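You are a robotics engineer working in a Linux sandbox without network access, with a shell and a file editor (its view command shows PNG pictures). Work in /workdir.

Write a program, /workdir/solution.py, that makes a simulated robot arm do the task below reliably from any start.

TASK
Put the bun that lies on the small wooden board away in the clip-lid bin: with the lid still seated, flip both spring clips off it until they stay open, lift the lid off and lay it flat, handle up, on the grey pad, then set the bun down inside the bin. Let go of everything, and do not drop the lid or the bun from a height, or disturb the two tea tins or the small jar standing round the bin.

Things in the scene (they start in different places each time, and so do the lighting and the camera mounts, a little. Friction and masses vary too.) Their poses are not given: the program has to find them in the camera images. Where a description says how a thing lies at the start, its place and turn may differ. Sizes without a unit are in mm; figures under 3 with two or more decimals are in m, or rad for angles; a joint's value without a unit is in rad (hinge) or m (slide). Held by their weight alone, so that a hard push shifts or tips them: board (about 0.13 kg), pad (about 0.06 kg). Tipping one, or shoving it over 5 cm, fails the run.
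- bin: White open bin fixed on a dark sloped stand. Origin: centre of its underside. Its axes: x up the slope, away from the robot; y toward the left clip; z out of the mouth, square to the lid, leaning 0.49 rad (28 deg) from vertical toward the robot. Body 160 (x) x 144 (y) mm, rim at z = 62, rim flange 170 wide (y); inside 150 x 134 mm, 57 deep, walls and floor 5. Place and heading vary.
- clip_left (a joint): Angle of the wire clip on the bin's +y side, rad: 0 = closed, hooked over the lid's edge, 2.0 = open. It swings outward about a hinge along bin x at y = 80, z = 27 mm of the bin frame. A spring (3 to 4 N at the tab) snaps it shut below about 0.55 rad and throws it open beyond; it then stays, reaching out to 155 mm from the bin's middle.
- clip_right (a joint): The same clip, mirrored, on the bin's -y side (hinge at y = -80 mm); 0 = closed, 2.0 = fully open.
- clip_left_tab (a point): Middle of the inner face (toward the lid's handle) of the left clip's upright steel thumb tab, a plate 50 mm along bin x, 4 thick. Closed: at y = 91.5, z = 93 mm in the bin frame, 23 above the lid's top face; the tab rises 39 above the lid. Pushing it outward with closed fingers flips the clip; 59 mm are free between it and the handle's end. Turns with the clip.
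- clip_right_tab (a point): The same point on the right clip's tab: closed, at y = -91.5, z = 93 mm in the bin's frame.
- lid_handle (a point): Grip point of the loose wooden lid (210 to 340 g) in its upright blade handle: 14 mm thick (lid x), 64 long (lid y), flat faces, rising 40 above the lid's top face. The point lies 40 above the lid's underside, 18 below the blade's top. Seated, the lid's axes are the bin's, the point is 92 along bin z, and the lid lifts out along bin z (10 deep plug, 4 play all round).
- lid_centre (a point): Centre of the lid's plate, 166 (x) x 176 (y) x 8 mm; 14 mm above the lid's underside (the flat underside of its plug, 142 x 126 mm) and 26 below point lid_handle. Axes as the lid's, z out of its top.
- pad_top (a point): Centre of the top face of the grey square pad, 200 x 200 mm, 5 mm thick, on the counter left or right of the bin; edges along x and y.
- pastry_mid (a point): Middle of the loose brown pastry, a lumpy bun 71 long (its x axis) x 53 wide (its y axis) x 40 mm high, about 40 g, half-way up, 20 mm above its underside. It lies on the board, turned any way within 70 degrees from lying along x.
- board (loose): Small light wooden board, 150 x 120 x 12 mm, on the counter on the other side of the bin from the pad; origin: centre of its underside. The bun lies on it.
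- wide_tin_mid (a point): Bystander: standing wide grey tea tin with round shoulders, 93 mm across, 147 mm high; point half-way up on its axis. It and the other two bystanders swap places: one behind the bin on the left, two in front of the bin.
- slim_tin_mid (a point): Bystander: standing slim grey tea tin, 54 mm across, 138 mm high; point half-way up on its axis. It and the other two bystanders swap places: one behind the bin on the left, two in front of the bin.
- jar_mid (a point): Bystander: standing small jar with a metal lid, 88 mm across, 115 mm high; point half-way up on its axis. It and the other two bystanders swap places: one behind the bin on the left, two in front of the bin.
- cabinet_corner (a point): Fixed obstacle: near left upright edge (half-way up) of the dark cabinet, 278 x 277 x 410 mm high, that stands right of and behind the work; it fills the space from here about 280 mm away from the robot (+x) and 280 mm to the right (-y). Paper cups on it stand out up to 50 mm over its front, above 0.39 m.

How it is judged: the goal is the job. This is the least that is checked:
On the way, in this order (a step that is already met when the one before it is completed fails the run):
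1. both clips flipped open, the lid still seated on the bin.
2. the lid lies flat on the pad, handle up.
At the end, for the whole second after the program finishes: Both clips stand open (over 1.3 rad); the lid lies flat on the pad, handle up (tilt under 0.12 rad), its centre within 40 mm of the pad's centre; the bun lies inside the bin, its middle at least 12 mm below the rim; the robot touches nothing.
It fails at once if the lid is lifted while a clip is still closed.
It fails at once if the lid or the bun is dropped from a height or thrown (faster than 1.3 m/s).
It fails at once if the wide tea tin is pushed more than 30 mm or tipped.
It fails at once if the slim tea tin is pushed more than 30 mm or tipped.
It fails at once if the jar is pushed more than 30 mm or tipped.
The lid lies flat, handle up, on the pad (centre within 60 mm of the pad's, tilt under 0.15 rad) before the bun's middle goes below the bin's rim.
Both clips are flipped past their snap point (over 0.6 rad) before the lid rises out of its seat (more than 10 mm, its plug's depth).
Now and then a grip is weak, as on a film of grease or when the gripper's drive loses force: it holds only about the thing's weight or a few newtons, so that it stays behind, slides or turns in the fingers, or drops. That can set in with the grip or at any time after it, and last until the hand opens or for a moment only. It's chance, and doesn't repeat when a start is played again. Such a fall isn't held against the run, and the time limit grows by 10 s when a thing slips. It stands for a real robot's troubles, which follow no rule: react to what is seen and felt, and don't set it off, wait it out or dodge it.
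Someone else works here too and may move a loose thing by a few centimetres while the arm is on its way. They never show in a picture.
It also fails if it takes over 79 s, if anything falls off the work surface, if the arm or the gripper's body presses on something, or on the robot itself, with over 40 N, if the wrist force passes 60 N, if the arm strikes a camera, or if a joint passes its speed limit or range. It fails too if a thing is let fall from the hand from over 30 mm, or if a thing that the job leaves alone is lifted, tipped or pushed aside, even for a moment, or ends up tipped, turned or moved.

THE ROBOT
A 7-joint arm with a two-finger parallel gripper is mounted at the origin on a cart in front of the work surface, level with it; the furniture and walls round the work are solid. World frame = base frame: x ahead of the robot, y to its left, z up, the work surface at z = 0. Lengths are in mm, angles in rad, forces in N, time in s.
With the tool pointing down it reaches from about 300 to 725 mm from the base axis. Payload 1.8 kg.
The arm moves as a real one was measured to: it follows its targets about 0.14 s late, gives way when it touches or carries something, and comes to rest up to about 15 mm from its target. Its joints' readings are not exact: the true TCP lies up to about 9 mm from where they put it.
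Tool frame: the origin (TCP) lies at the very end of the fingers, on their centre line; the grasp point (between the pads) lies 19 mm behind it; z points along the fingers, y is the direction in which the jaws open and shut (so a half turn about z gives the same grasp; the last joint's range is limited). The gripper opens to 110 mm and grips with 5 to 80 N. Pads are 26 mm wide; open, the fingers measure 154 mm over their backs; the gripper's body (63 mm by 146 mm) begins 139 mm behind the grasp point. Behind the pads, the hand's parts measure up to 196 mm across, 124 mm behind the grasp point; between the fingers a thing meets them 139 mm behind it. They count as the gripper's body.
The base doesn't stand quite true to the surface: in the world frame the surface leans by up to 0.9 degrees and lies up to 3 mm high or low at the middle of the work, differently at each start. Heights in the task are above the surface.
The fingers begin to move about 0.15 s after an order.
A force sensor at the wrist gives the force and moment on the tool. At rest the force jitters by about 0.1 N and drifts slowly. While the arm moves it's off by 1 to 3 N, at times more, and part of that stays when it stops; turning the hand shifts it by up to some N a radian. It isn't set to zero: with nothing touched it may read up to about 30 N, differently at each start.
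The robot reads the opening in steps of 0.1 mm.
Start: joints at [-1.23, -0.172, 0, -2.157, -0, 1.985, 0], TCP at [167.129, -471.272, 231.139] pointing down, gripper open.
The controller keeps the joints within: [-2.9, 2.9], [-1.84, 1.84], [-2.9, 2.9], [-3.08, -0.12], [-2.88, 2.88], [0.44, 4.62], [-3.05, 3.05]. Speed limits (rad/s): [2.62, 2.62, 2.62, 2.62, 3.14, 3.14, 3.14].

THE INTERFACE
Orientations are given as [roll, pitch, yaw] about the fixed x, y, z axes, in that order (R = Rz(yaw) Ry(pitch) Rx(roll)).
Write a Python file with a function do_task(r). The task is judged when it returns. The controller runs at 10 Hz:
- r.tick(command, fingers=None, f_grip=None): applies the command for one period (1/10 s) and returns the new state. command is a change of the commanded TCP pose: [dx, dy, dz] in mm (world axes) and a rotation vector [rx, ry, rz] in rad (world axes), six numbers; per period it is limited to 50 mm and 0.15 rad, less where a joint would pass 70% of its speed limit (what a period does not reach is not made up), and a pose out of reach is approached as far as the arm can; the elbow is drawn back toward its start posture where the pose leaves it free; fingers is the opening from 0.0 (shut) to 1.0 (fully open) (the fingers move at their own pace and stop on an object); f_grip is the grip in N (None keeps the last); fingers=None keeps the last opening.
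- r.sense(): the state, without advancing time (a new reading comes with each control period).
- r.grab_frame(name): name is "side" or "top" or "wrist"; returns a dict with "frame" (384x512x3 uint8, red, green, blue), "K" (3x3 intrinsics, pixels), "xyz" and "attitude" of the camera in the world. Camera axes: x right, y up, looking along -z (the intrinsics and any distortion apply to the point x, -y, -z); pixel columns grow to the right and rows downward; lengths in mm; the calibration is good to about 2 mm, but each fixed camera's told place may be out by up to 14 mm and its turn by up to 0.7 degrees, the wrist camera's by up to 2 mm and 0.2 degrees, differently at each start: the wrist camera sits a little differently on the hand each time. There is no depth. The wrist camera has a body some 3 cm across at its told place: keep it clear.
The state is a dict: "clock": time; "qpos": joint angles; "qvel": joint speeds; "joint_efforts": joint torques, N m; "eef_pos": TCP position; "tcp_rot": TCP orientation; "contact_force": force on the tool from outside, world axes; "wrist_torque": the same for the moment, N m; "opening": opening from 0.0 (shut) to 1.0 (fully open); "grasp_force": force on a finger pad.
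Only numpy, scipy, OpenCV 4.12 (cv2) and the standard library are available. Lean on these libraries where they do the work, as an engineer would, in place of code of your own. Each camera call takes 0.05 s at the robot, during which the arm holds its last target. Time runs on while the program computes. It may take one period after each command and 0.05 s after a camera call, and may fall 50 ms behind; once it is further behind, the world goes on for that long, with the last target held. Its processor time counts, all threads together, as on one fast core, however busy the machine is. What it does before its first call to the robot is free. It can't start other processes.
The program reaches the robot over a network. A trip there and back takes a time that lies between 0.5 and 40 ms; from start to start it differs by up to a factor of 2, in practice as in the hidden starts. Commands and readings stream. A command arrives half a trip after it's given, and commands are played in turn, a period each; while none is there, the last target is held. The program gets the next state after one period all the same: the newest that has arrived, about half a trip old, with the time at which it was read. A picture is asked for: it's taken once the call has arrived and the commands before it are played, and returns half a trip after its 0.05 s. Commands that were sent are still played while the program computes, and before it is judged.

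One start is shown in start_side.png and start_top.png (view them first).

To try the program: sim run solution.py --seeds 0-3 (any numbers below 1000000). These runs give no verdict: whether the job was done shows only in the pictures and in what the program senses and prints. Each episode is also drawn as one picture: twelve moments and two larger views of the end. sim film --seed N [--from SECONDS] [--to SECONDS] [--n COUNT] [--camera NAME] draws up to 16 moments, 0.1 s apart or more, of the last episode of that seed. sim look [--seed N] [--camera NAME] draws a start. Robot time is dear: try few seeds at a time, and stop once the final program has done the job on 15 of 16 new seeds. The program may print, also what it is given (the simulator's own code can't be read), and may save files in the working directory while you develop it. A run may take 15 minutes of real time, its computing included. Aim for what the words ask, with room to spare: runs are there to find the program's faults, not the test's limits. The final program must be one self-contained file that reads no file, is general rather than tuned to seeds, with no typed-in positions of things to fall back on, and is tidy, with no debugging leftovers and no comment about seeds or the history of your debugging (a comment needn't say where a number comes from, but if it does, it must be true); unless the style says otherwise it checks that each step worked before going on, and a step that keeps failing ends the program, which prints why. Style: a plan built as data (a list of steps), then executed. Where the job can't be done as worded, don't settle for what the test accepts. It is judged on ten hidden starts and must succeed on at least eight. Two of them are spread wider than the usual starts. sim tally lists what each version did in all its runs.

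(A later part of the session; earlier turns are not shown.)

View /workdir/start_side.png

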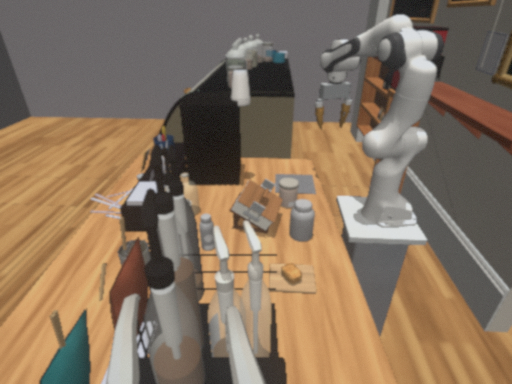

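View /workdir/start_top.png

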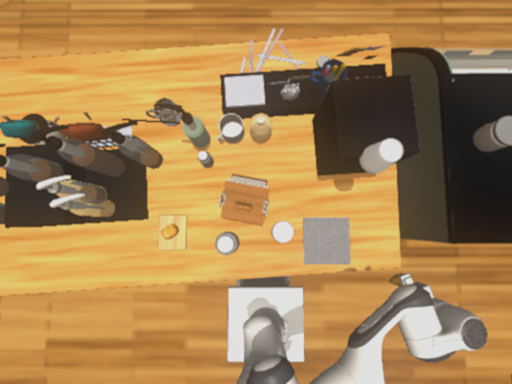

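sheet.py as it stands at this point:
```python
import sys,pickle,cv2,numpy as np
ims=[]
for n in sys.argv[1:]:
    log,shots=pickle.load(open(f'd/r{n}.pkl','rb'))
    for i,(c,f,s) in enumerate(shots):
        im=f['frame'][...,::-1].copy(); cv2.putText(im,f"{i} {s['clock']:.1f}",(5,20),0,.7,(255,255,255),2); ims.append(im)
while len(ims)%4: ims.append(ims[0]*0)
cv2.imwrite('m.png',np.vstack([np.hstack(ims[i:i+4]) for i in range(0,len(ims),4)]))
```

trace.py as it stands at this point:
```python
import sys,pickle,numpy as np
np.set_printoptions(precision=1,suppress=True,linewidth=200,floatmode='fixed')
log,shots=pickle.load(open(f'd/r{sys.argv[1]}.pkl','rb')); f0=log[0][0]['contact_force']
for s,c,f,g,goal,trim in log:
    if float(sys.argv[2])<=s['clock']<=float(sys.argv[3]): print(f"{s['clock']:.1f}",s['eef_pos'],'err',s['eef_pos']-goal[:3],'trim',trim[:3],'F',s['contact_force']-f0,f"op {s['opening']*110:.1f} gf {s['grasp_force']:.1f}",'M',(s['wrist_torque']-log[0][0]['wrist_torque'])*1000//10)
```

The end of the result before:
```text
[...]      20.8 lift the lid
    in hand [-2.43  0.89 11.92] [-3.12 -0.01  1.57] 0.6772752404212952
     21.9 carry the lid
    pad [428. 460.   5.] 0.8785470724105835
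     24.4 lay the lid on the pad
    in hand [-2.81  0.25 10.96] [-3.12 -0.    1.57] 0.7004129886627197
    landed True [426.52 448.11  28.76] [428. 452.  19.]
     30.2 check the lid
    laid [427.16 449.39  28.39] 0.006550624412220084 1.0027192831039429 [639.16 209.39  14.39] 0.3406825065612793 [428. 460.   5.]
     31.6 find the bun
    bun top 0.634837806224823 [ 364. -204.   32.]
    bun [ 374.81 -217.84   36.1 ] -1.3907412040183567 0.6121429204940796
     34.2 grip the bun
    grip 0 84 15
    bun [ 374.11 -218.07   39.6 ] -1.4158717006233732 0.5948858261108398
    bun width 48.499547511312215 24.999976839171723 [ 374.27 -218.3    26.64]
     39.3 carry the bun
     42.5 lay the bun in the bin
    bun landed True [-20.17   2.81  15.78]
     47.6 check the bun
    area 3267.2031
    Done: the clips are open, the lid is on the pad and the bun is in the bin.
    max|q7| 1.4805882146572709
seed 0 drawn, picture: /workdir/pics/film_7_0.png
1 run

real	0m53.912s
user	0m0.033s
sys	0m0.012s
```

```bash
cd /workdir; python3 sheet.py 5295834004; python3 trace.py 5295834004 3 48
```

View /workdir/m.png

View /workdir/pics/film_7_0.png

```text
3.1 [489.1  73.6 269.7] err [-7.2 -3.8 -3.4] trim [0.3 0.2 0.1] F [-0.1 -0.4  0.1] op 110.0 gf 0.0 M [ 46.0 103.0   2.0]
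3.2 [490.8  74.7 269.0] err [-5.5 -2.8 -4.0] trim [1.1 0.6 0.5] F [-0.8 -1.7 -0.7] op 110.0 gf 0.0 M [ 43.0 107.0   0.0]
3.3 [491.7  74.4 269.2] err [-4.6 -3.1 -3.8] trim [2.8 1.4 1.7] F [-0.9 -1.8 -0.4] op 110.0 gf 0.0 M [ 40.0 108.0  -2.0]
3.5 [493.1  74.6 271.2] err [-3.2 -2.9 -1.9] trim [3.9 2.4 2.5] F [-1.3 -1.7 -0.4] op 110.0 gf 0.0 M [ 38.0 109.0  -3.0]
3.6 [494.4  75.7 271.5] err [-4.6 -4.5  1.6] trim [4.8 3.1 3.0] F [-1.3 -2.8 -0.0] op 108.4 gf 0.0 M [ 34.0 112.0  -5.0]
3.7 [498.0  78.4 270.0] err [-6.6 -7.0  6.6] trim [5.0 3.4 3.1] F [-1.7 -2.1 -0.0] op 77.8 gf 0.0 M [ 35.0 113.0  -5.0]
3.8 [504.1  82.7 265.4] err [ -8.8 -10.7  11.6] trim [5.1 3.5 3.0] F [-1.1 -3.0  1.0] op 37.4 gf 0.0 M [ 26.0 110.0  -8.0]
3.9 [512.2  90.8 256.5] err [-11.7 -13.2  15.5] trim [5.2 3.6 2.9] F [-0.4 -2.4  0.1] op 5.9 gf 0.0 M [ 27.0 111.0  -8.0]
4.0 [521.9 103.4 243.3] err [-15.8 -13.9  18.4] trim [4.5 3.1 2.4] F [-1.7 -2.2 -0.3] op 0.7 gf 0.0 M [ 36.0 113.0  -4.0]
4.1 [533.1 117.6 227.1] err [-18.5 -13.0  18.3] trim [3.8 2.7 2.0] F [-0.9 -2.3  1.7] op 0.5 gf 0.0 M [ 42.0 111.0   0.0]
4.2 [544.1 130.8 210.0] err [-18.5 -10.5  14.1] trim [3.3 2.3 1.7] F [-1.0 -3.2 -0.6] op 0.5 gf 0.0 M [ 47.0 111.0   2.0]
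4.3 [554.2 141.5 194.9] err [-16.8  -7.8   8.6] trim [2.9 2.0 1.4] F [-0.3 -2.2 -0.3] op 0.5 gf 0.0 M [ 48.0 109.0   3.0]
4.4 [562.8 149.2 183.4] err [-13.8  -5.4   3.6] trim [3.1 2.0 1.3] F [-1.5 -0.6 -1.6] op 0.5 gf 0.0 M [ 47.0 108.0   3.0]
4.5 [569.8 153.7 176.0] err [-9.6 -3.7 -0.6] trim [3.5 2.1 1.4] F [-0.5 -0.5 -1.8] op 0.5 gf 0.0 M [ 40.0 103.0   1.0]
4.6 [574.4 156.2 172.5] err [-5.0 -1.2 -4.0] trim [4.3 2.3 1.7] F [-0.1 -1.1 -1.2] op 0.5 gf 0.0 M [ 42.0 104.0   1.0]
4.7 [577.4 156.4 172.4] err [-2.0 -1.1 -4.1] trim [5.5 2.6 2.7] F [-0.6 -2.4 -1.1] op 0.5 gf 0.0 M [ 35.0 105.0  -1.0]
4.8 [579.4 156.0 174.3] err [-0.0 -1.4 -2.2] trim [6.1 2.9 3.9] F [-1.3 -2.5 -0.4] op 0.5 gf 0.0 M [ 35.0 104.0  -2.0]
4.9 [580.8 156.7 176.1] err [ 1.3 -0.7 -0.4] trim [6.1 3.3 4.6] F [-0.7 -2.0 -0.1] op 0.5 gf 0.0 M [ 35.0 105.0  -3.0]
5.0 [581.4 157.5 177.2] err [1.3 0.4 2.0] trim [5.7 3.5 4.7] F [-0.8 -1.6 -0.2] op 0.5 gf 0.0 M [ 35.0 110.0  -3.0]
5.1 [581.9 157.7 177.6] err [0.7 1.1 4.8] trim [5.3 3.5 4.4] F [-1.0 -1.9 -0.6] op 0.5 gf 0.0 M [ 37.0 108.0  -2.0]
5.2 [582.4 156.9 176.2] err [-0.7  1.0  7.2] trim [5.0 3.3 3.8] F [-1.6 -2.6 -0.6] op 0.5 gf 0.0 M [ 39.0 108.0  -1.0]
5.3 [582.7 154.7 172.6] err [-2.7 -0.1  8.5] trim [4.9 3.3 3.1] F [-0.5 -2.5  0.0] op 0.5 gf 0.0 M [ 39.0 110.0  -2.0]
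5.4 [584.0 152.5 167.0] err [-4.4 -1.0  9.1] trim [5.0 3.3 2.6] F [-1.2 -1.6  0.2] op 0.5 gf 0.0 M [ 38.0 110.0  -2.0]
5.5 [586.3 150.7 160.2] err [-5.1 -1.6  8.5] trim [5.2 3.5 2.2] F [-1.6 -1.8 -0.1] op 0.5 gf 0.0 M [ 39.0 110.0  -2.0]
5.6 [589.2 149.3 152.9] err [-5.1 -1.8  7.2] trim [5.4 3.7 1.9] F [-1.5 -2.3  0.4] op 0.5 gf 0.0 M [ 38.0 108.0  -2.0]
5.7 [592.0 148.3 145.9] err [-4.5 -1.8  5.0] trim [5.7 3.9 1.7] F [-0.2 -1.6  0.3] op 0.5 gf 0.0 M [ 38.0 107.0  -3.0]
5.8 [594.6 147.8 140.1] err [-3.7 -1.5  2.7] trim [6.0 4.2 1.5] F [-0.3 -2.2 -0.4] op 0.5 gf 0.0 M [ 38.0 107.0  -3.0]
5.9 [596.6 147.8 135.8] err [-2.8 -1.0  0.8] trim [6.4 4.5 1.4] F [-0.6 -2.3 -0.3] op 0.5 gf 0.0 M [ 37.0 106.0  -2.0]
6.0 [598.1 148.2 133.3] err [-1.8 -0.4 -0.7] trim [6.8 4.8 1.6] F [-0.3 -1.9  0.2] op 0.5 gf 0.0 M [ 36.0 106.0  -2.0]
6.1 [599.2 148.8 132.4] err [-0.7  0.2 -1.5] trim [7.2 4.9 2.0] F [-0.8 -1.3 -0.2] op 0.5 gf 0.0 M [ 37.0 106.0  -2.0]
6.2 [599.8 149.4 132.7] err [-0.1  0.8 -1.2] trim [7.4 4.9 2.5] F [-1.4 -1.7  0.1] op 0.5 gf 0.0 M [ 36.0 107.0  -2.0]
6.3 [600.4 149.9 133.3] err [ 0.5  1.3 -0.7] trim [7.4 4.6 2.8] F [-1.2 -2.0 -0.4] op 0.5 gf 0.0 M [ 37.0 107.0  -1.0]
6.4 [600.8 150.3 133.5] err [ 0.9  1.6 -0.4] trim [7.2 4.2 3.0] F [-1.0 -1.8 -0.4] op 0.5 gf 0.0 M [ 37.0 107.0  -2.0]
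6.5 [601.0 150.4 133.7] err [ 0.6  0.7 -0.2] trim [7.0 3.8 3.2] F [-1.1 -1.8 -0.2] op 0.5 gf 0.0 M [ 35.0 108.0  -3.0]
6.6 [601.3 151.1 134.0] err [-0.1 -0.8  0.3] trim [6.7 3.4 3.2] F [-1.4 -2.4 -0.7] op 0.5 gf 0.0 M [ 34.0 109.0  -3.0]
6.7 [601.9 153.1 134.8] err [-1.0 -2.0  1.3] trim [6.6 3.2 3.2] F [-0.4 -2.1 -0.4] op 0.5 gf 0.0 M [ 33.0 109.0  -4.0]
6.8 [603.1 156.9 135.4] err [-1.7 -2.7  2.2] trim [6.5 3.1 3.0] F [-1.2 -2.3 -0.6] op 0.5 gf 0.0 M [ 31.0 110.0  -4.0]
6.9 [604.9 162.2 135.6] err [-2.3 -2.8  2.8] trim [6.6 3.1 2.8] F [-0.9 -1.8  0.6] op 0.5 gf 0.0 M [ 33.0 110.0  -2.0]
7.0 [606.4 165.6 135.0] err [-3.2 -4.8  2.6] trim [6.6 3.0 2.5] F [-2.6 -3.9  0.8] op 0.5 gf 1.3 M [-33.0 138.0 -41.0]
7.1 [607.6 167.4 134.2] err [-4.5 -8.5  2.2] trim [6.8 3.1 2.3] F [-3.0 -4.2  1.1] op 0.5 gf 1.3 M [-38.0 147.0 -45.0]
7.2 [609.5 170.9 133.3] err [ -5.2 -10.4   2.0] trim [7.0 3.5 2.1] F [-2.0 -3.6  1.1] op 0.5 gf 1.3 M [-41.0 137.0 -46.0]
7.3 [612.0 175.3 131.9] err [ -5.3 -11.3   1.3] trim [7.4 4.1 2.0] F [-2.2 -3.9 -0.8] op 0.5 gf 1.2 M [-40.0 129.0 -44.0]
7.4 [615.2 181.2 130.2] err [ -4.8 -10.8   0.4] trim [7.7 4.8 1.9] F [-1.1 -3.6 -0.4] op 0.5 gf 0.8 M [-19.0 126.0 -32.0]
7.5 [618.9 189.5 128.9] err [-3.8 -7.7  0.1] trim [8.0 5.5 1.9] F [-1.7 -1.7 -0.5] op 0.5 gf 0.2 M [ 19.0 113.0 -11.0]
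7.6 [622.9 199.4 128.3] err [-2.3 -2.7  0.4] trim [8.1 5.9 2.0] F [-0.5 -1.1 -0.9] op 0.5 gf 0.0 M [ 37.0 107.0   1.0]
7.7 [626.0 207.3 127.7] err [-1.1  1.4  0.5] trim [8.2 5.8 2.0] F [-1.5 -1.1 -1.1] op 0.5 gf 0.0 M [ 40.0 108.0   0.0]
7.8 [628.5 212.2 126.9] err [0.0 3.6 0.2] trim [8.2 5.2 2.0] F [-1.1 -1.0 -0.2] op 0.5 gf 0.0 M [ 39.0 107.0   1.0]
7.9 [630.5 214.5 126.2] err [ 1.2  4.3 -0.3] trim [8.0 4.2 2.0] F [-0.6 -1.4  0.0] op 0.5 gf 0.0 M [ 38.0 108.0   0.0]
8.0 [632.0 214.8 125.7] err [ 2.4  3.9 -0.6] trim [7.5 2.9 2.1] F [-1.0 -1.5 -0.3] op 0.5 gf 0.0 M [ 37.0 108.0   0.0]
8.1 [632.9 213.8 125.5] err [ 3.2  2.9 -0.8] trim [6.8 1.6 2.3] F [-1.0 -1.1 -0.3] op 0.5 gf 0.0 M [ 37.0 107.0  -1.0]
8.2 [633.3 212.2 125.5] err [ 3.6  1.3 -0.8] trim [5.8 0.8 2.6] F [-1.4 -1.7 -0.2] op 0.5 gf 0.0 M [ 36.0 108.0  -3.0]
8.3 [633.4 211.2 125.8] err [ 5.5 -0.4 -4.1] trim [4.9 0.4 2.8] F [-0.9 -1.8 -0.5] op 0.5 gf 0.0 M [ 35.0 111.0  -4.0]
8.4 [633.4 211.8 127.1] err [ 8.8 -1.3 -9.8] trim [4.2 0.4 3.1] F [-0.9 -2.6 -1.1] op 0.5 gf 0.0 M [ 36.0 108.0  -3.0]
8.5 [631.7 214.1 131.3] err [ 11.9  -1.0 -15.6] trim [3.8 0.4 3.4] F [-1.2 -2.1 -1.2] op 0.5 gf 0.0 M [ 39.0 109.0  -2.0]
8.6 [628.4 217.4 139.6] err [ 13.4   0.1 -17.2] trim [3.5 0.4 3.7] F [-0.0 -2.1 -2.1] op 0.5 gf 0.0 M [ 40.0 111.0  -2.0]
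8.7 [624.7 220.7 151.2] err [ 14.5   1.5 -15.5] trim [3.1 0.4 4.1] F [-0.7 -2.6 -1.5] op 0.5 gf 0.0 M [ 42.0 111.0  -1.0]
8.8 [621.4 223.6 163.3] err [14.2  3.0 -9.8] trim [2.7 0.2 4.4] F [ 0.4 -1.4 -0.3] op 0.5 gf 0.0 M [ 41.0 109.0  -1.0]
8.9 [619.2 225.2 172.9] err [13.4  4.0 -3.0] trim [ 1.8 -0.0  4.8] F [-1.7 -1.1 -0.4] op 0.5 gf 0.0 M [ 43.0 108.0   1.0]
9.0 [618.0 224.3 177.7] err [14.1  7.8  1.7] trim [-0.1 -0.7  5.0] F [-1.2 -1.3  1.2] op 0.5 gf 0.0 M [ 52.0 102.0   7.0]
9.1 [615.1 217.6 177.6] err [15.0 10.2  1.5] trim [-1.6 -1.3  4.8] F [-1.3 -1.3  0.2] op 0.5 gf 0.0 M [ 50.0 104.0   4.0]
9.2 [610.4 205.8 175.4] err [16.1 12.3 -0.8] trim [-2.1 -1.4  4.7] F [-0.1 -1.1 -0.7] op 0.5 gf 0.0 M [ 50.0 105.0   2.0]
9.3 [604.6 190.7 173.7] err [17.9 15.7 -2.7] trim [-2.3 -1.5  4.7] F [ 0.6 -1.0 -0.6] op 0.5 gf 0.0 M [ 53.0 104.0   4.0]
9.4 [597.2 171.4 173.0] err [20.0 19.5 -3.5] trim [-2.5 -1.5  4.7] F [-0.7 -0.7 -0.3] op 0.5 gf 0.0 M [ 54.0 104.0   4.0]
9.5 [588.6 148.1 173.6] err [21.0 19.3 -3.2] trim [-2.2 -1.3  4.1] F [-0.6 -2.1  0.2] op 0.5 gf 0.0 M [ 48.0 103.0   1.0]
9.6 [579.2 122.8 174.5] err [21.2 17.1 -2.4] trim [-2.0 -1.1  3.5] F [ 0.2 -2.3 -0.0] op 0.5 gf 0.0 M [ 43.0 104.0  -2.0]
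9.7 [569.3  98.1 175.2] err [20.1 13.8 -2.0] trim [-1.8 -1.0  3.0] F [-0.2 -3.0  1.1] op 0.5 gf 0.0 M [ 36.0 105.0  -5.0]
9.8 [559.5  76.6 175.2] err [17.3  9.1 -2.0] trim [-1.6 -0.8  2.5] F [-1.1 -1.7 -0.2] op 0.5 gf 0.0 M [ 32.0 107.0  -9.0]
9.9 [550.8  60.3 175.0] err [13.6  5.1 -2.3] trim [-1.8 -0.8  2.6] F [-1.7 -2.8 -0.5] op 0.5 gf 0.0 M [ 30.0 108.0  -9.0]
10.0 [543.8  49.9 174.8] err [ 9.8  2.2 -2.6] trim [-2.0 -0.7  2.6] F [-2.8 -1.9 -1.4] op 0.5 gf 0.0 M [ 30.0 109.0  -8.0]
10.1 [539.1  44.8 174.7] err [ 6.3  0.1 -2.7] trim [-2.5 -0.5  2.8] F [-1.1 -1.7 -0.8] op 0.5 gf 0.0 M [ 34.0 109.0  -7.0]
10.2 [536.6  43.7 174.8] err [ 3.8 -1.0 -2.7] trim [-3.3 -0.2  3.2] F [-1.4 -1.3 -0.3] op 0.5 gf 0.0 M [ 37.0 108.0  -4.0]
10.3 [535.6  44.6 174.7] err [ 2.8 -0.1 -2.7] trim [-4.4  0.1  3.9] F [-1.2 -1.7 -0.6] op 0.5 gf 0.0 M [ 38.0 106.0  -2.0]
10.4 [535.2  45.8 174.7] err [ 2.4  1.1 -2.7] trim [-5.2  0.1  4.8] F [-0.9 -2.0 -0.5] op 0.5 gf 0.0 M [ 40.0 104.0  -1.0]
10.5 [534.8  46.5 174.9] err [ 1.9  1.8 -2.5] trim [-6.0 -0.2  5.6] F [-0.4 -1.2 -0.4] op 0.5 gf 0.0 M [ 39.0 106.0  -1.0]
10.6 [534.2  46.5 175.5] err [ 1.4  1.8 -2.0] trim [-6.5 -0.7  6.3] F [-0.9 -1.9 -0.3] op 0.5 gf 0.0 M [ 37.0 106.0  -2.0]
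10.7 [533.5  46.0 176.3] err [ 0.7  1.3 -1.1] trim [-6.9 -1.3  6.9] F [-0.4 -1.9  0.2] op 0.5 gf 0.0 M [ 36.0 106.0  -2.0]
10.8 [533.1  45.2 177.0] err [-0.3  0.8  0.7] trim [-7.2 -1.6  7.3] F [-1.3 -1.7  0.2] op 0.5 gf 0.0 M [ 35.0 107.0  -2.0]
10.9 [533.0  44.5 176.6] err [-1.6  0.6  2.9] trim [-7.2 -1.8  7.3] F [-0.9 -1.7 -0.3] op 0.5 gf 0.0 M [ 37.0 106.0  -1.0]
11.0 [532.8  43.7 175.5] err [-3.6  0.6  5.5] trim [-7.0 -1.9  7.1] F [-0.7 -1.3 -0.4] op 0.5 gf 0.0 M [ 35.0 108.0  -1.0]
11.1 [532.5  42.7 173.9] err [-6.3  0.6  8.9] trim [-6.7 -1.9  6.7] F [-0.6 -1.5 -0.4] op 0.5 gf 0.0 M [ 35.0 109.0  -2.0]
11.2 [532.5  41.7 171.3] err [-9.3  0.9 12.5] trim [-6.2 -1.8  6.1] F [-2.1 -1.2 -0.1] op 0.5 gf 0.0 M [ 33.0 110.0  -3.0]
11.3 [533.6  40.7 166.8] err [-11.1   1.2  14.1] trim [-5.6 -1.8  5.4] F [-1.6 -1.6  0.5] op 0.5 gf 0.0 M [ 34.0 111.0  -3.0]
11.4 [535.6  39.4 160.3] err [-12.0   1.1  13.7] trim [-5.0 -1.9  4.7] F [-1.2 -2.0 -0.0] op 0.5 gf 0.0 M [ 32.0 106.0  -1.0]
11.5 [537.2  37.7 152.4] err [-12.7   0.4  10.6] trim [-4.1 -1.9  3.9] F [-0.9 -2.1 -1.6] op 0.5 gf 0.0 M [ 33.0 108.0  -2.0]
11.6 [538.1  36.3 144.8] err [-13.5  -0.3   6.5] trim [-2.9 -1.8  3.1] F [-1.3 -1.6 -0.6] op 0.5 gf 0.0 M [ 32.0 109.0  -3.0]
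11.7 [539.1  35.3 139.0] err [-13.6  -0.8   3.0] trim [-1.1 -1.7  2.5] F [-1.1 -2.4 -0.2] op 0.5 gf 0.0 M [ 32.0 111.0  -2.0]
11.8 [540.9  34.9 135.7] err [-12.4  -1.0   0.8] trim [ 1.6 -1.5  2.2] F [-1.2 -2.3 -0.5] op 0.5 gf 0.0 M [ 33.0 111.0  -3.0]
11.9 [543.4  35.1 134.7] err [-9.8 -0.8 -0.3] trim [ 4.9 -1.2  2.2] F [-1.7 -2.1 -0.4] op 0.5 gf 0.0 M [ 34.0 109.0  -2.0]
12.0 [546.8  35.7 135.1] err [-6.5 -0.1  0.1] trim [ 7.8 -0.9  2.3] F [-0.8 -1.8 -0.8] op 0.5 gf 0.0 M [ 35.0 108.0  -2.0]
12.1 [550.2  36.5 135.8] err [-3.0  0.6  0.9] trim [ 9.8 -0.9  2.2] F [-0.6 -1.8 -0.5] op 0.5 gf 0.0 M [ 35.0 106.0  -2.0]
12.2 [553.2  37.1 136.2] err [-0.0  1.2  1.2] trim [10.7 -1.1  2.0] F [-0.9 -1.7 -0.8] op 0.5 gf 0.0 M [ 36.0 107.0  -1.0]
12.3 [555.3  37.3 135.9] err [2.1 1.4 1.0] trim [10.7 -1.4  1.6] F [-1.1 -1.4 -0.3] op 0.5 gf 0.0 M [ 37.0 108.0  -1.0]
12.4 [556.2  36.8 135.3] err [3.4 2.0 0.4] trim [10.1 -1.8  1.3] F [-0.7 -1.1 -0.5] op 0.5 gf 0.0 M [ 39.0 106.0   1.0]
12.5 [556.2  35.2 134.6] err [ 4.2  2.6 -0.2] trim [ 9.2 -2.2  1.2] F [-1.3 -0.7 -0.2] op 0.5 gf 0.0 M [ 38.0 109.0  -1.0]
12.6 [556.3  32.6 134.5] err [ 5.7  3.4 -0.1] trim [ 8.4 -2.4  1.3] F [-1.0 -0.3 -0.4] op 0.5 gf 0.0 M [ 39.0 108.0  -1.0]
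12.7 [556.5  29.1 134.5] err [7.6 4.4 0.1] trim [ 7.6 -2.6  1.3] F [-1.5 -1.7 -0.5] op 0.5 gf 0.0 M [ 40.0 106.0  -1.0]
12.8 [556.4  24.7 134.1] err [ 9.6  5.6 -0.0] trim [ 6.8 -2.8  1.3] F [-1.2 -1.4  0.1] op 0.5 gf 0.0 M [ 40.0 104.0  -1.0]
12.9 [555.6  19.9 132.7] err [10.9  6.4 -1.2] trim [ 6.0 -2.9  1.3] F [-1.1 -1.4 -0.2] op 0.5 gf 0.0 M [ 40.0 104.0  -1.0]
13.0 [554.2  14.5 130.4] err [11.6  6.6 -3.0] trim [ 5.1 -3.2  1.4] F [-0.5 -1.3  1.1] op 0.5 gf 0.4 M [ 51.0 102.0   5.0]
13.1 [554.7  13.1 129.6] err [14.0 10.8 -3.2] trim [ 4.2 -3.4  1.8] F [-1.5  2.4  2.4] op 0.5 gf 2.5 M [133.0 102.0  44.0]
13.2 [554.2  12.3 129.7] err [15.5 15.7 -2.5] trim [ 3.0 -4.0  2.1] F [-0.3  2.8  1.1] op 0.5 gf 2.7 M [151.0  72.0  62.0]
13.3 [552.8   8.8 129.3] err [16.0 17.8 -2.1] trim [ 1.7 -5.1  2.4] F [-1.1  3.2  0.8] op 0.5 gf 2.3 M [142.0  76.0  57.0]
13.4 [550.1   1.4 128.7] err [15.1 16.0 -1.9] trim [ 0.4 -6.4  2.6] F [-0.1  1.7  0.1] op 0.5 gf 1.3 M [106.0  81.0  38.0]
13.5 [546.2  -9.1 127.4] err [12.8 10.8 -2.4] trim [-0.9 -7.6  2.8] F [-1.1 -0.0  0.7] op 0.5 gf 0.4 M [65.0 93.0 15.0]
13.6 [541.3 -20.5 125.4] err [ 9.3  3.4 -3.8] trim [-2.2 -8.3  3.2] F [-1.4 -1.4 -0.8] op 0.5 gf 0.0 M [ 31.0 109.0  -5.0]
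13.7 [537.2 -29.2 124.0] err [ 6.2 -2.3 -4.8] trim [-3.4 -8.4  3.8] F [-0.8 -2.2 -0.5] op 0.5 gf 0.0 M [ 32.0 108.0  -6.0]
13.8 [534.6 -33.6 123.7] err [ 4.1 -4.9 -4.8] trim [-4.4 -7.6  4.7] F [-1.2 -2.1  0.4] op 0.5 gf 0.0 M [ 33.0 107.0  -6.0]
13.9 [532.9 -34.8 124.2] err [ 2.6 -5.5 -4.2] trim [-5.3 -6.1  5.9] F [-1.3 -1.9 -0.2] op 0.5 gf 0.0 M [ 36.0 108.0  -3.0]
14.0 [531.9 -34.3 125.4] err [ 1.6 -5.0 -3.0] trim [-6.0 -4.4  7.1] F [-1.5 -1.6  0.2] op 0.5 gf 0.0 M [ 39.0 106.0  -2.0]
14.1 [531.1 -33.6 126.8] err [ 0.8 -4.2 -1.6] trim [-6.5 -2.9  8.0] F [-0.7 -1.1 -0.2] op 0.5 gf 0.0 M [ 38.0 107.0  -1.0]
14.2 [530.3 -32.3 129.0] err [ 1.7 -3.7 -2.9] trim [-6.7 -1.8  8.5] F [-0.9 -1.1 -0.3] op 0.5 gf 0.0 M [ 37.0 110.0  -2.0]
14.3 [529.7 -30.7 133.5] err [ 4.6 -3.6 -5.5] trim [-6.8 -1.3  8.5] F [-0.9 -2.4 -1.0] op 0.5 gf 0.0 M [ 40.0 107.0   0.0]
14.4 [527.5 -30.4 140.6] err [ 7.1 -5.3 -8.3] trim [-6.9 -1.1  8.6] F [-1.0 -1.9 -0.9] op 0.5 gf 0.0 M [ 34.0 108.0  -3.0]
14.5 [523.9 -29.5 150.3] err [ 8.3 -6.5 -8.5] trim [-7.1 -1.0  8.6] F [-0.2 -1.8 -0.0] op 0.5 gf 0.0 M [ 34.0 109.0  -2.0]
14.6 [519.5 -27.5 161.7] err [ 8.7 -6.5 -7.0] trim [-7.3 -0.8  8.7] F [-0.5 -2.3  0.1] op 0.5 gf 0.0 M [ 36.0 107.0  -2.0]
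14.7 [515.2 -25.2 172.7] err [ 7.4 -5.6 -2.5] trim [-7.5 -0.6  8.7] F [-1.1 -1.8  0.4] op 0.5 gf 0.0 M [ 37.0 107.0  -1.0]
14.8 [511.5 -23.6 180.8] err [ 5.0 -4.6  2.8] trim [-7.9 -0.2  8.5] F [-1.0 -1.0  0.9] op 0.5 gf 0.0 M [ 39.0 108.0   0.0]
14.9 [508.3 -23.0 186.2] err [ 1.9 -4.0  1.2] trim [-8.3  0.2  8.0] F [-1.6 -2.2 -1.5] op 2.1 gf 0.0 M [ 34.0 113.0  -4.0]
15.0 [505.1 -21.0 190.9] err [-0.4 -7.4 -5.0] trim [-8.4  0.5  7.6] F [-1.3 -2.5 -0.3] op 32.6 gf 0.0 M [ 28.0 110.0  -6.0]
15.1 [501.4 -14.6 197.8] err [ -2.3 -12.4 -12.7] trim [-8.4  0.6  7.5] F [-1.4 -2.4 -0.6] op 73.1 gf 0.0 M [ 25.0 116.0 -10.0]
15.2 [498.4  -2.1 210.6] err [ -2.5 -17.1 -18.3] trim [-8.3  0.6  7.6] F [-1.9 -1.2 -1.4] op 104.3 gf 0.0 M [ 27.0 113.0  -8.0]
15.3 [496.1  15.9 229.2] err [ -1.7 -19.0 -19.8] trim [-7.0  0.6  6.5] F [-0.5 -2.0 -1.1] op 109.4 gf 0.0 M [ 31.0 108.0  -5.0]
15.4 [494.0  36.6 249.4] err [ -0.5 -18.3 -12.6] trim [-6.0  0.5  5.5] F [-0.0 -2.6  0.3] op 109.9 gf 0.0 M [ 37.0 103.0  -1.0]
15.5 [491.8  55.9 265.3] err [ -0.4 -13.4  -5.9] trim [-5.0  0.5  4.7] F [-1.1 -0.8  0.8] op 110.0 gf 0.0 M [ 45.0 105.0   4.0]
< truncated lines 125-322 >
... [-5.4  2.4  9.7] trim [ 0.6 -0.5  0.3] F [0.2 2.0 0.4] op 84.0 gf 0.0 M [ 5.0 -1.0 -1.0]
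35.9 [ 372.0 -217.0  194.1] err [-2.3  0.7 16.2] trim [ 0.5 -0.4  0.3] F [-0.3  0.5  2.0] op 84.0 gf 0.0 M [ 4.0 -6.0  0.0]
36.0 [ 375.3 -218.5  177.2] err [ 0.5 -0.7 21.1] trim [ 0.4 -0.4  0.2] F [0.3 0.8 2.1] op 84.0 gf 0.0 M [ 2.0 -7.0  0.0]
36.1 [ 376.7 -219.2  154.4] err [ 1.9 -1.4 23.3] trim [ 0.4 -0.3  0.1] F [-1.2 -0.4  0.7] op 84.0 gf 0.0 M [ 2.0 -8.0 -1.0]
36.2 [ 376.0 -218.8  129.8] err [ 1.2 -1.0 18.7] trim [ 0.3 -0.3  0.1] F [-1.3 -0.7 -2.1] op 84.0 gf 0.0 M [ 3.0 -7.0  0.0]
36.3 [ 374.4 -218.0  108.1] err [-0.4 -0.1 12.0] trim [ 0.3 -0.3  0.0] F [-0.1 -0.8 -0.6] op 84.0 gf 0.0 M [ 4.0 -5.0 -1.0]
36.4 [ 373.2 -217.3   92.3] err [-1.6  0.5  6.2] trim [ 0.3 -0.2 -0.0] F [-0.1  0.1 -1.3] op 84.0 gf 0.0 M [ 4.0 -6.0 -2.0]
36.5 [ 372.8 -217.0   82.8] err [-2.0  0.8  1.7] trim [ 0.4 -0.3  0.0] F [ 1.7 -0.4 -1.2] op 84.0 gf 0.0 M [ 2.0 -8.0 -1.0]
36.6 [ 373.0 -217.1   79.2] err [-1.8  0.8 -1.9] trim [ 0.6 -0.4  0.2] F [ 0.3  0.1 -0.7] op 84.0 gf 0.0 M [ 1.0 -8.0  0.0]
36.8 [ 373.8 -217.4   79.1] err [-1.0  0.4 -2.0] trim [ 1.0 -0.5  0.8] F [0.1 0.0 0.0] op 84.0 gf 0.0 M [ 2.0 -6.0 -1.0]
36.9 [ 374.4 -217.7   79.3] err [-0.2  0.2 -0.5] trim [ 1.3 -0.6  1.3] F [ 0.7  0.3 -0.4] op 84.0 gf 0.0 M [ 2.0 -8.0  0.0]
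37.0 [ 375.3 -218.2   79.5] err [ 0.7 -0.2  1.0] trim [ 1.4 -0.7  1.7] F [ 0.9  0.2 -0.0] op 84.0 gf 0.0 M [ 2.0 -6.0 -1.0]
37.1 [ 375.9 -218.6   79.6] err [ 1.5 -0.7  2.4] trim [ 1.2 -0.6  1.6] F [ 0.2 -0.3  0.1] op 84.0 gf 0.0 M [ 1.0 -6.0  0.0]
37.2 [ 376.1 -218.9   79.2] err [ 1.8 -0.9  3.3] trim [ 0.9 -0.5  1.3] F [ 0.6 -0.4  0.1] op 84.0 gf 0.0 M [ 1.0 -7.0  0.0]
37.3 [ 375.7 -218.9   78.2] err [ 1.6 -0.8  3.6] trim [ 0.6 -0.3  0.9] F [ 0.6 -0.3  0.1] op 84.0 gf 0.0 M [ 1.0 -6.0  0.0]
37.4 [ 375.0 -218.6   76.9] err [ 0.9 -0.5  3.3] trim [ 0.3 -0.1  0.2] F [0.7 0.1 0.1] op 84.0 gf 0.0 M [ 1.0 -5.0 -1.0]
37.5 [ 374.4 -218.2   75.5] err [ 0.3 -0.1  3.9] trim [ 0.0  0.0 -0.4] F [ 0.4 -0.3 -0.2] op 84.0 gf 0.0 M [ 2.0 -3.0 -1.0]
37.6 [ 373.9 -217.9   73.6] err [-0.2  0.2  5.0] trim [-0.0  0.0 -1.0] F [ 0.3 -0.0 -0.3] op 84.0 gf 0.0 M [ 2.0 -3.0  0.0]
37.7 [ 373.5 -217.7   70.5] err [-0.6  0.4  5.9] trim [ 0.0  0.0 -1.6] F [0.5 0.0 0.4] op 84.0 gf 0.0 M [ 3.0 -3.0 -1.0]
37.8 [ 373.4 -217.6   66.1] err [-0.7  0.5  6.5] trim [ 0.1 -0.1 -2.0] F [-0.0  0.3  0.5] op 84.0 gf 0.0 M [ 3.0 -3.0  0.0]
37.9 [ 373.3 -217.6   60.7] err [-0.8  0.5  6.1] trim [ 0.2 -0.1 -2.4] F [ 0.2 -0.6  0.9] op 84.0 gf 0.0 M [ 4.0 -3.0  0.0]
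38.0 [ 373.3 -217.6   54.8] err [-0.8  0.5  5.2] trim [ 0.3 -0.2 -2.7] F [0.2 0.8 0.5] op 84.0 gf 0.0 M [ 2.0 -3.0  0.0]
38.1 [ 373.4 -217.7   49.0] err [-0.7  0.4  4.4] trim [ 0.4 -0.2 -2.9] F [ 0.2 -0.2  0.7] op 84.0 gf 0.0 M [ 2.0 -4.0 -1.0]
38.2 [ 373.6 -217.9   43.5] err [-0.6  0.2  3.9] trim [ 0.5 -0.3 -3.0] F [ 0.7 -0.1  0.4] op 84.0 gf 0.0 M [ 2.0 -6.0 -1.0]
38.3 [ 373.7 -218.0   38.3] err [-0.4  0.1  3.1] trim [ 0.6 -0.3 -3.1] F [ 0.4  0.4 -0.2] op 84.0 gf 0.0 M [ 2.0 -5.0 -1.0]
38.4 [ 373.8 -218.1   33.9] err [-0.3 -0.0  2.1] trim [ 0.6 -0.3 -3.1] F [ 0.3 -0.5  0.2] op 84.0 gf 0.0 M [ 2.0 -6.0  0.0]
38.5 [ 373.9 -218.2   30.4] err [-0.3 -0.1  1.0] trim [ 0.7 -0.3 -3.0] F [ 0.1 -0.3  0.0] op 84.0 gf 0.0 M [ 2.0 -6.0  0.0]
38.6 [ 373.9 -218.2   28.1] err [-0.2 -0.2  0.1] trim [ 0.7 -0.3 -2.9] F [-0.1  0.3 -0.3] op 84.0 gf 0.0 M [ 1.0 -5.0 -1.0]
38.7 [ 373.9 -218.2   26.8] err [-0.2 -0.2 -0.8] trim [ 0.8 -0.2 -2.6] F [ 0.5  0.3 -0.2] op 84.0 gf 0.0 M [ 2.0 -6.0 -1.0]
38.8 [ 373.9 -218.3   26.6] err [-0.2 -0.2 -1.0] trim [ 0.9 -0.2 -2.3] F [0.3 0.3 0.0] op 84.0 gf 0.0 M [ 2.0 -5.0  0.0]
38.9 [ 374.1 -218.3   26.6] err [ 0.0 -0.2 -1.0] trim [ 0.9 -0.2 -2.3] F [0.4 0.0 0.0] op 84.0 gf 0.0 M [ 1.0 -6.0 -1.0]
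39.0 [ 374.2 -218.3   26.6] err [ 0.1 -0.2 -1.0] trim [ 0.9 -0.2 -2.3] F [0.4 0.1 0.1] op 82.4 gf 0.0 M [ 2.0 -5.0 -1.0]
39.1 [ 374.3 -218.3   26.6] err [ 0.1 -0.2 -1.0] trim [ 0.9 -0.2 -2.3] F [ 0.4  0.5 -0.1] op 51.8 gf 0.1 M [ 2.0 -7.0  0.0]
39.2 [ 374.3 -218.3   26.6] err [ 0.2 -0.2 -1.0] trim [ 0.9 -0.2 -2.3] F [0.3 0.3 0.4] op 48.5 gf 25.0 M [ 3.0 -3.0  0.0]
39.3 [ 374.3 -218.3   26.6] err [ 0.2 -0.2 -1.0] trim [ 0.9 -0.2 -2.3] F [0.4 0.4 0.4] op 48.5 gf 25.0 M [ 3.0 -2.0  0.0]
39.4 [ 374.3 -218.3   26.6] err [ 0.1 -0.2 -1.0] trim [ 0.8 -0.1 -2.0] F [0.4 0.3 0.2] op 48.5 gf 25.0 M [ 3.0 -2.0 -1.0]
39.5 [ 374.3 -218.3   26.6] err [ 0.2 -0.2 -2.6] trim [ 0.8 -0.1 -1.8] F [0.3 0.3 0.2] op 48.5 gf 25.0 M [ 2.0 -3.0 -1.0]
39.6 [ 374.3 -218.3   26.6] err [ 0.2 -0.2 -5.8] trim [ 0.7 -0.0 -1.4] F [0.4 0.4 0.4] op 48.5 gf 25.0 M [ 2.0 -2.0  0.0]
39.7 [ 374.3 -218.3   26.8] err [  0.2  -0.3 -10.4] trim [ 0.7  0.0 -0.7] F [ 0.5  0.2 -0.7] op 48.5 gf 25.0 M [ 3.0 -5.0 -1.0]
39.8 [ 374.7 -218.5   28.2] err [  0.6  -0.4 -15.0] trim [0.7 0.1 0.2] F [-0.4 -0.4 -1.2] op 48.5 gf 25.0 M [ 2.0 -7.0 -1.0]
39.9 [ 374.8 -218.5   32.3] err [  0.7  -0.4 -16.9] trim [0.6 0.1 1.3] F [ 0.8 -0.0 -0.2] op 48.5 gf 25.0 M [ 2.0 -4.0  0.0]
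40.0 [ 375.2 -218.6   38.6] err [  1.1  -0.5 -15.0] trim [0.5 0.1 2.6] F [ 0.2  0.2 -0.9] op 48.5 gf 25.0 M [ 1.0 -5.0  0.0]
40.1 [ 375.7 -218.8   45.1] err [  1.6  -0.7 -11.3] trim [0.4 0.2 4.2] F [-0.0 -0.3 -0.2] op 48.5 gf 25.0 M [ 0.0 -6.0 -1.0]
40.2 [ 375.9 -218.8   50.5] err [ 1.7 -0.7 -7.1] trim [0.1 0.4 6.1] F [ 0.7  0.1 -0.2] op 48.5 gf 25.0 M [ 1.0 -6.0  0.0]
40.3 [ 375.2 -218.3   55.4] err [ 1.1 -0.3 -8.2] trim [-0.2  0.5  7.2] F [ 0.4  1.0 -1.6] op 48.5 gf 25.0 M [ 2.0 -4.0 -1.0]
40.4 [ 374.3 -217.7   62.8] err [  0.2   0.3 -12.8] trim [-0.3  0.5  7.5] F [-0.3  0.5 -1.5] op 48.5 gf 25.0 M [ 2.0 -4.0  0.0]
40.5 [ 374.1 -217.5   75.2] err [ -0.0   0.6 -18.4] trim [-0.3  0.5  7.7] F [ 1.5 -0.8 -1.9] op 48.5 gf 25.0 M [ 1.0 -5.0  0.0]
40.6 [ 374.5 -217.6   94.1] err [  0.4   0.4 -23.5] trim [-0.3  0.5  7.7] F [ 0.0  0.2 -2.6] op 48.5 gf 25.0 M [ 1.0 -9.0  0.0]
40.7 [ 375.4 -217.9  119.9] err [  1.2   0.2 -27.7] trim [-0.3  0.4  6.6] F [ 1.4 -2.4 -0.2] op 48.5 gf 25.0 M [-3.0 -6.0 -1.0]
40.8 [ 377.4 -217.6  149.3] err [  1.2  -3.6 -23.8] trim [-0.2  0.4  5.7] F [-0.2 -1.8  0.1] op 48.5 gf 25.0 M [-8.0 -4.0 -1.0]
40.9 [ 380.8 -214.9  176.4] err [ -0.2 -10.2 -16.1] trim [-0.2  0.3  4.8] F [ 0.7 -0.9  0.2] op 48.5 gf 25.0 M [-9.0  1.0  0.0]
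41.0 [ 386.2 -207.4  196.8] err [ -2.3 -17.4  -9.3] trim [-0.2  0.3  4.1] F [-0.0 -0.8  0.7] op 48.5 gf 25.0 M [-13.0  12.0  -1.0]
41.1 [ 395.8 -192.6  210.0] err [ -3.0 -22.6  -3.5] trim [-0.2  0.3  3.5] F [-1.0 -2.1  1.3] op 48.5 gf 25.0 M [-18.0   1.0   0.0]
41.2 [ 408.1 -170.2  217.1] err [ -3.7 -25.6   2.1] trim [-0.2  0.2  3.0] F [-1.3 -0.6  1.6] op 48.5 gf 25.0 M [-1.0 21.0  0.0]
41.3 [ 423.3 -143.2  218.5] err [ -2.2 -25.3   3.5] trim [-0.1  0.2  2.5] F [ 2.0  0.7 -0.2] op 48.5 gf 25.0 M [ 9.0 21.0  1.0]
41.4 [ 438.2 -113.9  216.5] err [ -1.1 -22.7   1.5] trim [-0.1  0.2  2.1] F [ 1.0 -0.4 -2.2] op 48.5 gf 25.0 M [20.0 29.0  2.0]
41.5 [451.9 -83.8 213.9] err [ -1.0 -19.3  -1.1] trim [-0.1  0.2  1.8] F [-0.2 -0.1 -1.3] op 48.5 gf 25.0 M [23.0 43.0  3.0]
41.6 [464.9 -53.5 212.0] err [ -1.7 -15.7  -3.0] trim [-0.1  0.1  1.5] F [ 1.2 -1.5 -0.8] op 48.5 gf 25.0 M [27.0 52.0  2.0]
41.7 [476.9 -24.9 211.8] err [ -3.4 -13.8  -3.2] trim [-0.1  0.1  1.3] F [ 1.2 -0.8 -2.3] op 48.5 gf 25.0 M [32.0 63.0  4.0]
41.8 [487.6   0.9 213.6] err [ -6.5 -14.7  -1.4] trim [-0.1  0.1  1.1] F [-1.9 -0.5 -1.7] op 48.5 gf 25.0 M [34.0 75.0  4.0]
41.9 [497.8  25.2 216.5] err [ -9.9 -17.0   1.5] trim [-0.1  0.1  1.0] F [-0.9 -1.5  0.8] op 48.5 gf 25.0 M [39.0 81.0  6.0]
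42.0 [507.7  47.9 216.9] err [-12.2 -18.0   5.3] trim [-0.1  0.1  0.8] F [ 0.7  0.2 -0.5] op 48.5 gf 25.0 M [46.0 92.0  7.0]
42.1 [516.2  67.7 212.2] err [-13.1 -16.5  10.0] trim [-0.1  0.1  0.7] F [-1.3  1.0  1.2] op 48.5 gf 25.0 M [49.0 98.0  8.0]
42.2 [522.5  84.6 202.2] err [-13.5 -12.6  10.9] trim [-0.0  0.1  0.6] F [ 1.9  2.6 -0.0] op 48.5 gf 25.0 M [ 56.0 107.0   9.0]
42.3 [526.3  97.9 189.2] err [-13.6  -6.9   8.8] trim [0.0 0.1 0.5] F [ 0.1  0.4 -0.4] op 48.5 gf 25.0 M [ 59.0 113.0  10.0]
42.4 [528.5 105.9 176.0] err [-12.5  -1.2   6.5] trim [0.1 0.1 0.4] F [-0.9  0.8 -1.4] op 48.5 gf 25.0 M [ 62.0 118.0  10.0]
42.5 [530.1 108.5 164.8] err [-11.0   1.3   2.8] trim [0.4 0.1 0.4] F [-0.8 -0.1 -1.9] op 48.5 gf 25.0 M [ 56.0 118.0   9.0]
42.6 [531.0 108.2 157.3] err [-10.1   1.1  -3.2] trim [ 1.1 -0.0  0.6] F [-0.5  0.0 -1.1] op 48.5 gf 25.0 M [ 49.0 120.0   4.0]
42.7 [532.4 107.3 154.2] err [-9.9  0.7 -3.7] trim [ 2.7 -0.2  1.2] F [-0.6 -0.3 -0.6] op 48.5 gf 25.0 M [ 47.0 118.0   4.0]
42.8 [535.4 106.0 153.2] err [-9.5  0.5  0.6] trim [ 4.2 -0.3  2.2] F [ 0.1  0.5 -0.5] op 48.5 gf 25.0 M [ 49.0 117.0   5.0]
42.9 [539.6 104.0 151.2] err [-9.1  0.1  6.6] trim [ 4.9 -0.2  2.5] F [-0.9  0.8 -1.2] op 48.5 gf 25.0 M [ 49.0 116.0   5.0]
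43.0 [544.6 101.2 146.0] err [-9.2 -0.4 12.0] trim [ 5.2 -0.2  2.4] F [-0.8  0.4  0.2] op 48.5 gf 25.0 M [ 50.0 117.0   4.0]
43.1 [550.2  97.8 136.9] err [-10.1  -1.1  16.2] trim [ 5.4 -0.1  2.3] F [-0.7  0.9 -0.2] op 48.5 gf 25.0 M [ 50.0 117.0   4.0]
43.2 [555.4  94.8 124.7] err [-9.9 -1.9 14.6] trim [ 5.6 -0.0  2.1] F [-0.5 -0.1 -0.2] op 48.5 gf 25.0 M [ 50.0 120.0   4.0]
43.3 [560.2  92.8 112.3] err [-9.0 -2.2 10.3] trim [5.7 0.1 1.9] F [-0.5 -2.2 -0.4] op 48.5 gf 25.0 M [ 51.0 121.0   4.0]
43.4 [564.6  91.2 102.2] err [-7.2 -2.7  5.4] trim [6.1 0.2 1.7] F [-0.7 -0.1 -1.8] op 48.5 gf 25.0 M [ 51.0 119.0   5.0]
43.5 [568.4  89.6  95.3] err [-4.6 -3.8  1.2] trim [6.6 0.6 1.5] F [-0.3  0.1 -1.4] op 48.5 gf 25.0 M [ 48.0 116.0   5.0]
43.6 [571.1  88.5  91.8] err [-1.9 -4.9 -2.3] trim [7.3 1.4 1.6] F [-0.3 -0.6 -1.4] op 48.5 gf 25.0 M [ 45.0 115.0   4.0]
43.7 [572.9  88.7  91.3] err [-0.1 -4.7 -2.8] trim [7.8 2.8 2.3] F [-0.1 -0.6 -1.2] op 48.5 gf 25.0 M [ 43.0 116.0   3.0]
43.8 [574.0  90.5  92.3] err [ 1.0 -2.9 -1.8] trim [7.8 4.2 3.2] F [-0.5 -0.6 -0.4] op 48.5 gf 25.0 M [ 43.0 115.0   3.0]
43.9 [574.7  93.2  93.2] err [ 1.6 -0.2 -0.9] trim [7.5 5.0 3.7] F [-0.3 -0.4 -0.7] op 48.5 gf 25.0 M [ 46.0 115.0   4.0]
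44.0 [574.7  95.5  93.6] err [ 1.7  2.1 -0.5] trim [7.0 5.1 4.0] F [-0.7 -0.2 -0.6] op 48.5 gf 25.0 M [ 48.0 116.0   5.0]
44.1 [574.7  96.6  93.6] err [1.4 3.4 0.0] trim [6.5 4.5 4.1] F [-0.6 -0.2 -0.9] op 48.5 gf 25.0 M [ 48.0 119.0   5.0]
44.2 [574.8  96.4  93.7] err [1.1 3.3 1.2] trim [6.1 3.5 4.2] F [-0.5 -0.1 -1.0] op 48.5 gf 25.0 M [ 49.0 120.0   5.0]
44.3 [575.3  94.9  93.8] err [0.7 2.2 2.9] trim [5.7 2.6 4.1] F [-0.5  0.4 -0.7] op 48.5 gf 25.0 M [ 48.0 118.0   5.0]
44.4 [575.7  92.8  93.5] err [0.1 0.5 4.7] trim [5.4 2.1 3.7] F [-1.2  0.3 -1.2] op 48.5 gf 25.0 M [ 48.0 118.0   4.0]
44.5 [575.7  90.6  92.0] err [-1.1 -1.1  5.8] trim [5.2 2.1 2.9] F [-0.1  0.5 -0.7] op 48.5 gf 25.0 M [ 47.0 117.0   4.0]
44.6 [575.6  89.2  89.1] err [-2.5 -2.0  5.6] trim [5.2 2.4 2.2] F [-0.3 -0.8 -0.3] op 48.5 gf 25.0 M [ 47.0 119.0   3.0]
44.7 [575.9  88.5  85.6] err [-3.5 -2.2  4.7] trim [5.5 2.8 1.4] F [-0.5 -0.5 -1.2] op 48.5 gf 25.0 M [ 48.0 120.0   3.0]
44.8 [576.8  88.2  81.9] err [-3.9 -1.9  3.7] trim [6.0 3.3 0.9] F [-0.7  0.2 -1.3] op 48.5 gf 25.0 M [ 47.0 119.0   4.0]
44.9 [578.2  88.2  78.4] err [-3.7 -1.3  2.9] trim [6.6 3.8 0.5] F [-0.1  0.6 -0.7] op 48.5 gf 25.0 M [ 48.0 119.0   4.0]
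45.0 [580.1  88.3  75.0] err [-3.2 -0.7  2.2] trim [7.1 4.1 0.3] F [-0.2 -0.5 -0.4] op 48.5 gf 25.0 M [ 48.0 118.0   5.0]
45.1 [582.0  88.3  72.0] err [-2.5 -0.2  1.8] trim [7.6 4.3 0.3] F [-1.0 -0.4 -0.8] op 48.5 gf 25.0 M [ 47.0 118.0   4.0]
45.2 [583.9  88.1  69.0] err [-1.9  0.2  1.5] trim [7.9 4.4 0.3] F [-0.9 -0.5 -0.4] op 48.5 gf 25.0 M [ 48.0 118.0   4.0]
45.3 [585.7  87.9  66.3] err [-1.4  0.5  1.4] trim [8.1 4.4 0.3] F [-0.9  0.6 -1.2] op 48.5 gf 25.0 M [ 47.0 117.0   5.0]
45.4 [587.3  87.5  63.6] err [-1.0  0.7  1.4] trim [8.1 4.4 0.4] F [-2.0  0.4  1.0] op 48.5 gf 25.0 M [ 41.0 137.0  -2.0]
45.5 [588.8  88.2  64.0] err [-0.9  2.0  4.5] trim [8.2 4.3 0.5] F [-3.5  0.1  2.8] op 48.5 gf 25.0 M [ 38.0 147.0  -5.0]
45.6 [589.6  88.6  64.4] err [-1.2  2.9  7.5] trim [8.2 4.3 0.5] F [-5.2  0.4  4.6] op 48.5 gf 25.0 M [ 32.0 167.0 -13.0]
45.7 [589.9  88.8  64.5] err [-1.0  3.1  7.6] trim [8.2 4.3 0.5] F [-5.7  0.6  5.8] op 48.5 gf 25.0 M [ 24.0 174.0 -18.0]
45.8 [590.1  89.1  64.6] err [2.5 2.0 0.9] trim [8.2 4.3 0.5] F [-2.8  0.1  2.1] op 48.5 gf 25.0 M [ 37.0 143.0  -4.0]
45.9 [590.1  89.1  64.6] err [2.5 2.0 0.9] trim [8.2 4.3 0.5] F [-3.1  0.0  2.6] op 48.5 gf 25.0 M [ 38.0 149.0  -6.0]
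46.0 [590.2  89.1  64.6] err [2.6 2.0 0.9] trim [8.2 4.3 0.5] F [-4.0  0.4  3.5] op 48.5 gf 25.0 M [ 30.0 157.0 -11.0]
46.1 [590.3  89.2  64.6] err [2.6 2.1 0.9] trim [8.2 4.3 0.5] F [-2.2  0.2  1.4] op 50.1 gf 2.5 M [ 44.0 124.0   2.0]
46.2 [590.5  88.5  64.6] err [2.9 1.4 0.9] trim [8.2 4.3 0.5] F [-0.5 -0.1 -0.4] op 67.3 gf 0.0 M [ 45.0 116.0   5.0]
46.3 [590.8  87.4  64.6] err [3.2 0.3 0.9] trim [8.2 4.3 0.5] F [-0.5 -0.3 -0.9] op 70.1 gf 0.0 M [ 44.0 115.0   5.0]
46.4 [591.1  86.7  64.6] err [ 3.4 -0.3  0.9] trim [8.2 4.3 0.5] F [-0.6  0.1 -0.7] op 70.4 gf 0.0 M [ 44.0 115.0   4.0]
46.5 [591.2  86.6  64.7] err [ 3.6 -0.5  1.0] trim [7.1 4.4 0.2] F [-0.7 -0.0 -0.7] op 70.4 gf 0.0 M [ 45.0 114.0   5.0]
46.6 [591.0  87.2  64.6] err [ 4.7 -0.4 -1.8] trim [ 6.1  4.6 -0.0] F [-0.2 -0.6 -0.9] op 70.6 gf 0.0 M [ 42.0 115.0   4.0]
46.7 [590.2  89.7  64.3] err [ 6.5  1.0 -7.3] trim [ 5.4  4.6 -0.0] F [-1.1  0.5 -0.5] op 70.6 gf 0.0 M [ 42.0 113.0   3.0]
46.8 [589.6  93.7  65.4] err [  9.6   3.4 -14.3] trim [5.0 4.4 0.3] F [-2.4 -1.4 -0.4] op 70.4 gf 1.5 M [-14.0 142.0 -28.0]
46.9 [589.4  95.5  70.5] err [ 14.5   2.9 -19.8] trim [4.6 4.2 0.7] F [-0.3  0.7 -1.1] op 70.4 gf 0.0 M [ 40.0 117.0   2.0]
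47.0 [589.1  99.2  81.4] err [ 20.6   3.9 -22.2] trim [4.3 4.1 1.1] F [-0.6 -0.5 -2.2] op 70.6 gf 0.0 M [ 42.0 110.0   5.0]
47.1 [586.1 102.7  95.9] err [ 24.0   4.6 -21.0] trim [3.9 3.9 1.4] F [-1.1 -0.3 -0.2] op 70.6 gf 0.0 M [ 43.0 109.0   6.0]
47.2 [580.6 106.0 111.9] err [ 24.9   5.2 -18.2] trim [3.6 3.8 1.6] F [ 0.9  0.0 -2.5] op 70.6 gf 0.0 M [ 44.0 110.0   6.0]
47.3 [573.9 108.8 127.4] err [ 23.7   5.5 -14.2] trim [3.1 3.6 1.8] F [ 1.3  0.7 -0.2] op 70.6 gf 0.0 M [ 44.0 112.0   5.0]
47.4 [567.1 110.5 140.6] err [21.2  5.5 -9.9] trim [2.6 3.4 2.0] F [-0.1  1.1  0.8] op 70.6 gf 0.0 M [ 44.0 114.0   5.0]
47.5 [561.3 111.3 150.5] err [18.4  5.0 -6.3] trim [1.8 3.2 2.1] F [-0.8 -0.8  0.0] op 70.6 gf 0.0 M [ 44.0 114.0   5.0]
47.6 [556.9 111.4 156.6] err [15.7  4.3 -3.6] trim [0.6 2.7 2.3] F [-1.7 -0.1 -0.6] op 70.6 gf 0.0 M [ 44.0 114.0   4.0]
47.7 [553.7 110.9 159.5] err [12.9  3.6 -1.7] trim [-1.6  2.0  2.4] F [-1.0  0.3 -0.7] op 70.6 gf 0.0 M [ 45.0 115.0   5.0]
47.8 [550.9 110.1 161.3] err [10.1  2.8 -6.9] trim [-3.5  1.4  2.6] F [-0.0 -0.5 -1.1] op 72.1 gf 0.0 M [ 45.0 117.0   4.0]
47.9 [547.7 109.8 165.7] err [  9.9   1.2 -13.2] trim [-4.4  1.2  2.8] F [ 1.1  0.5 -2.3] op 100.1 gf 0.0 M [ 44.0 112.0   4.0]
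```

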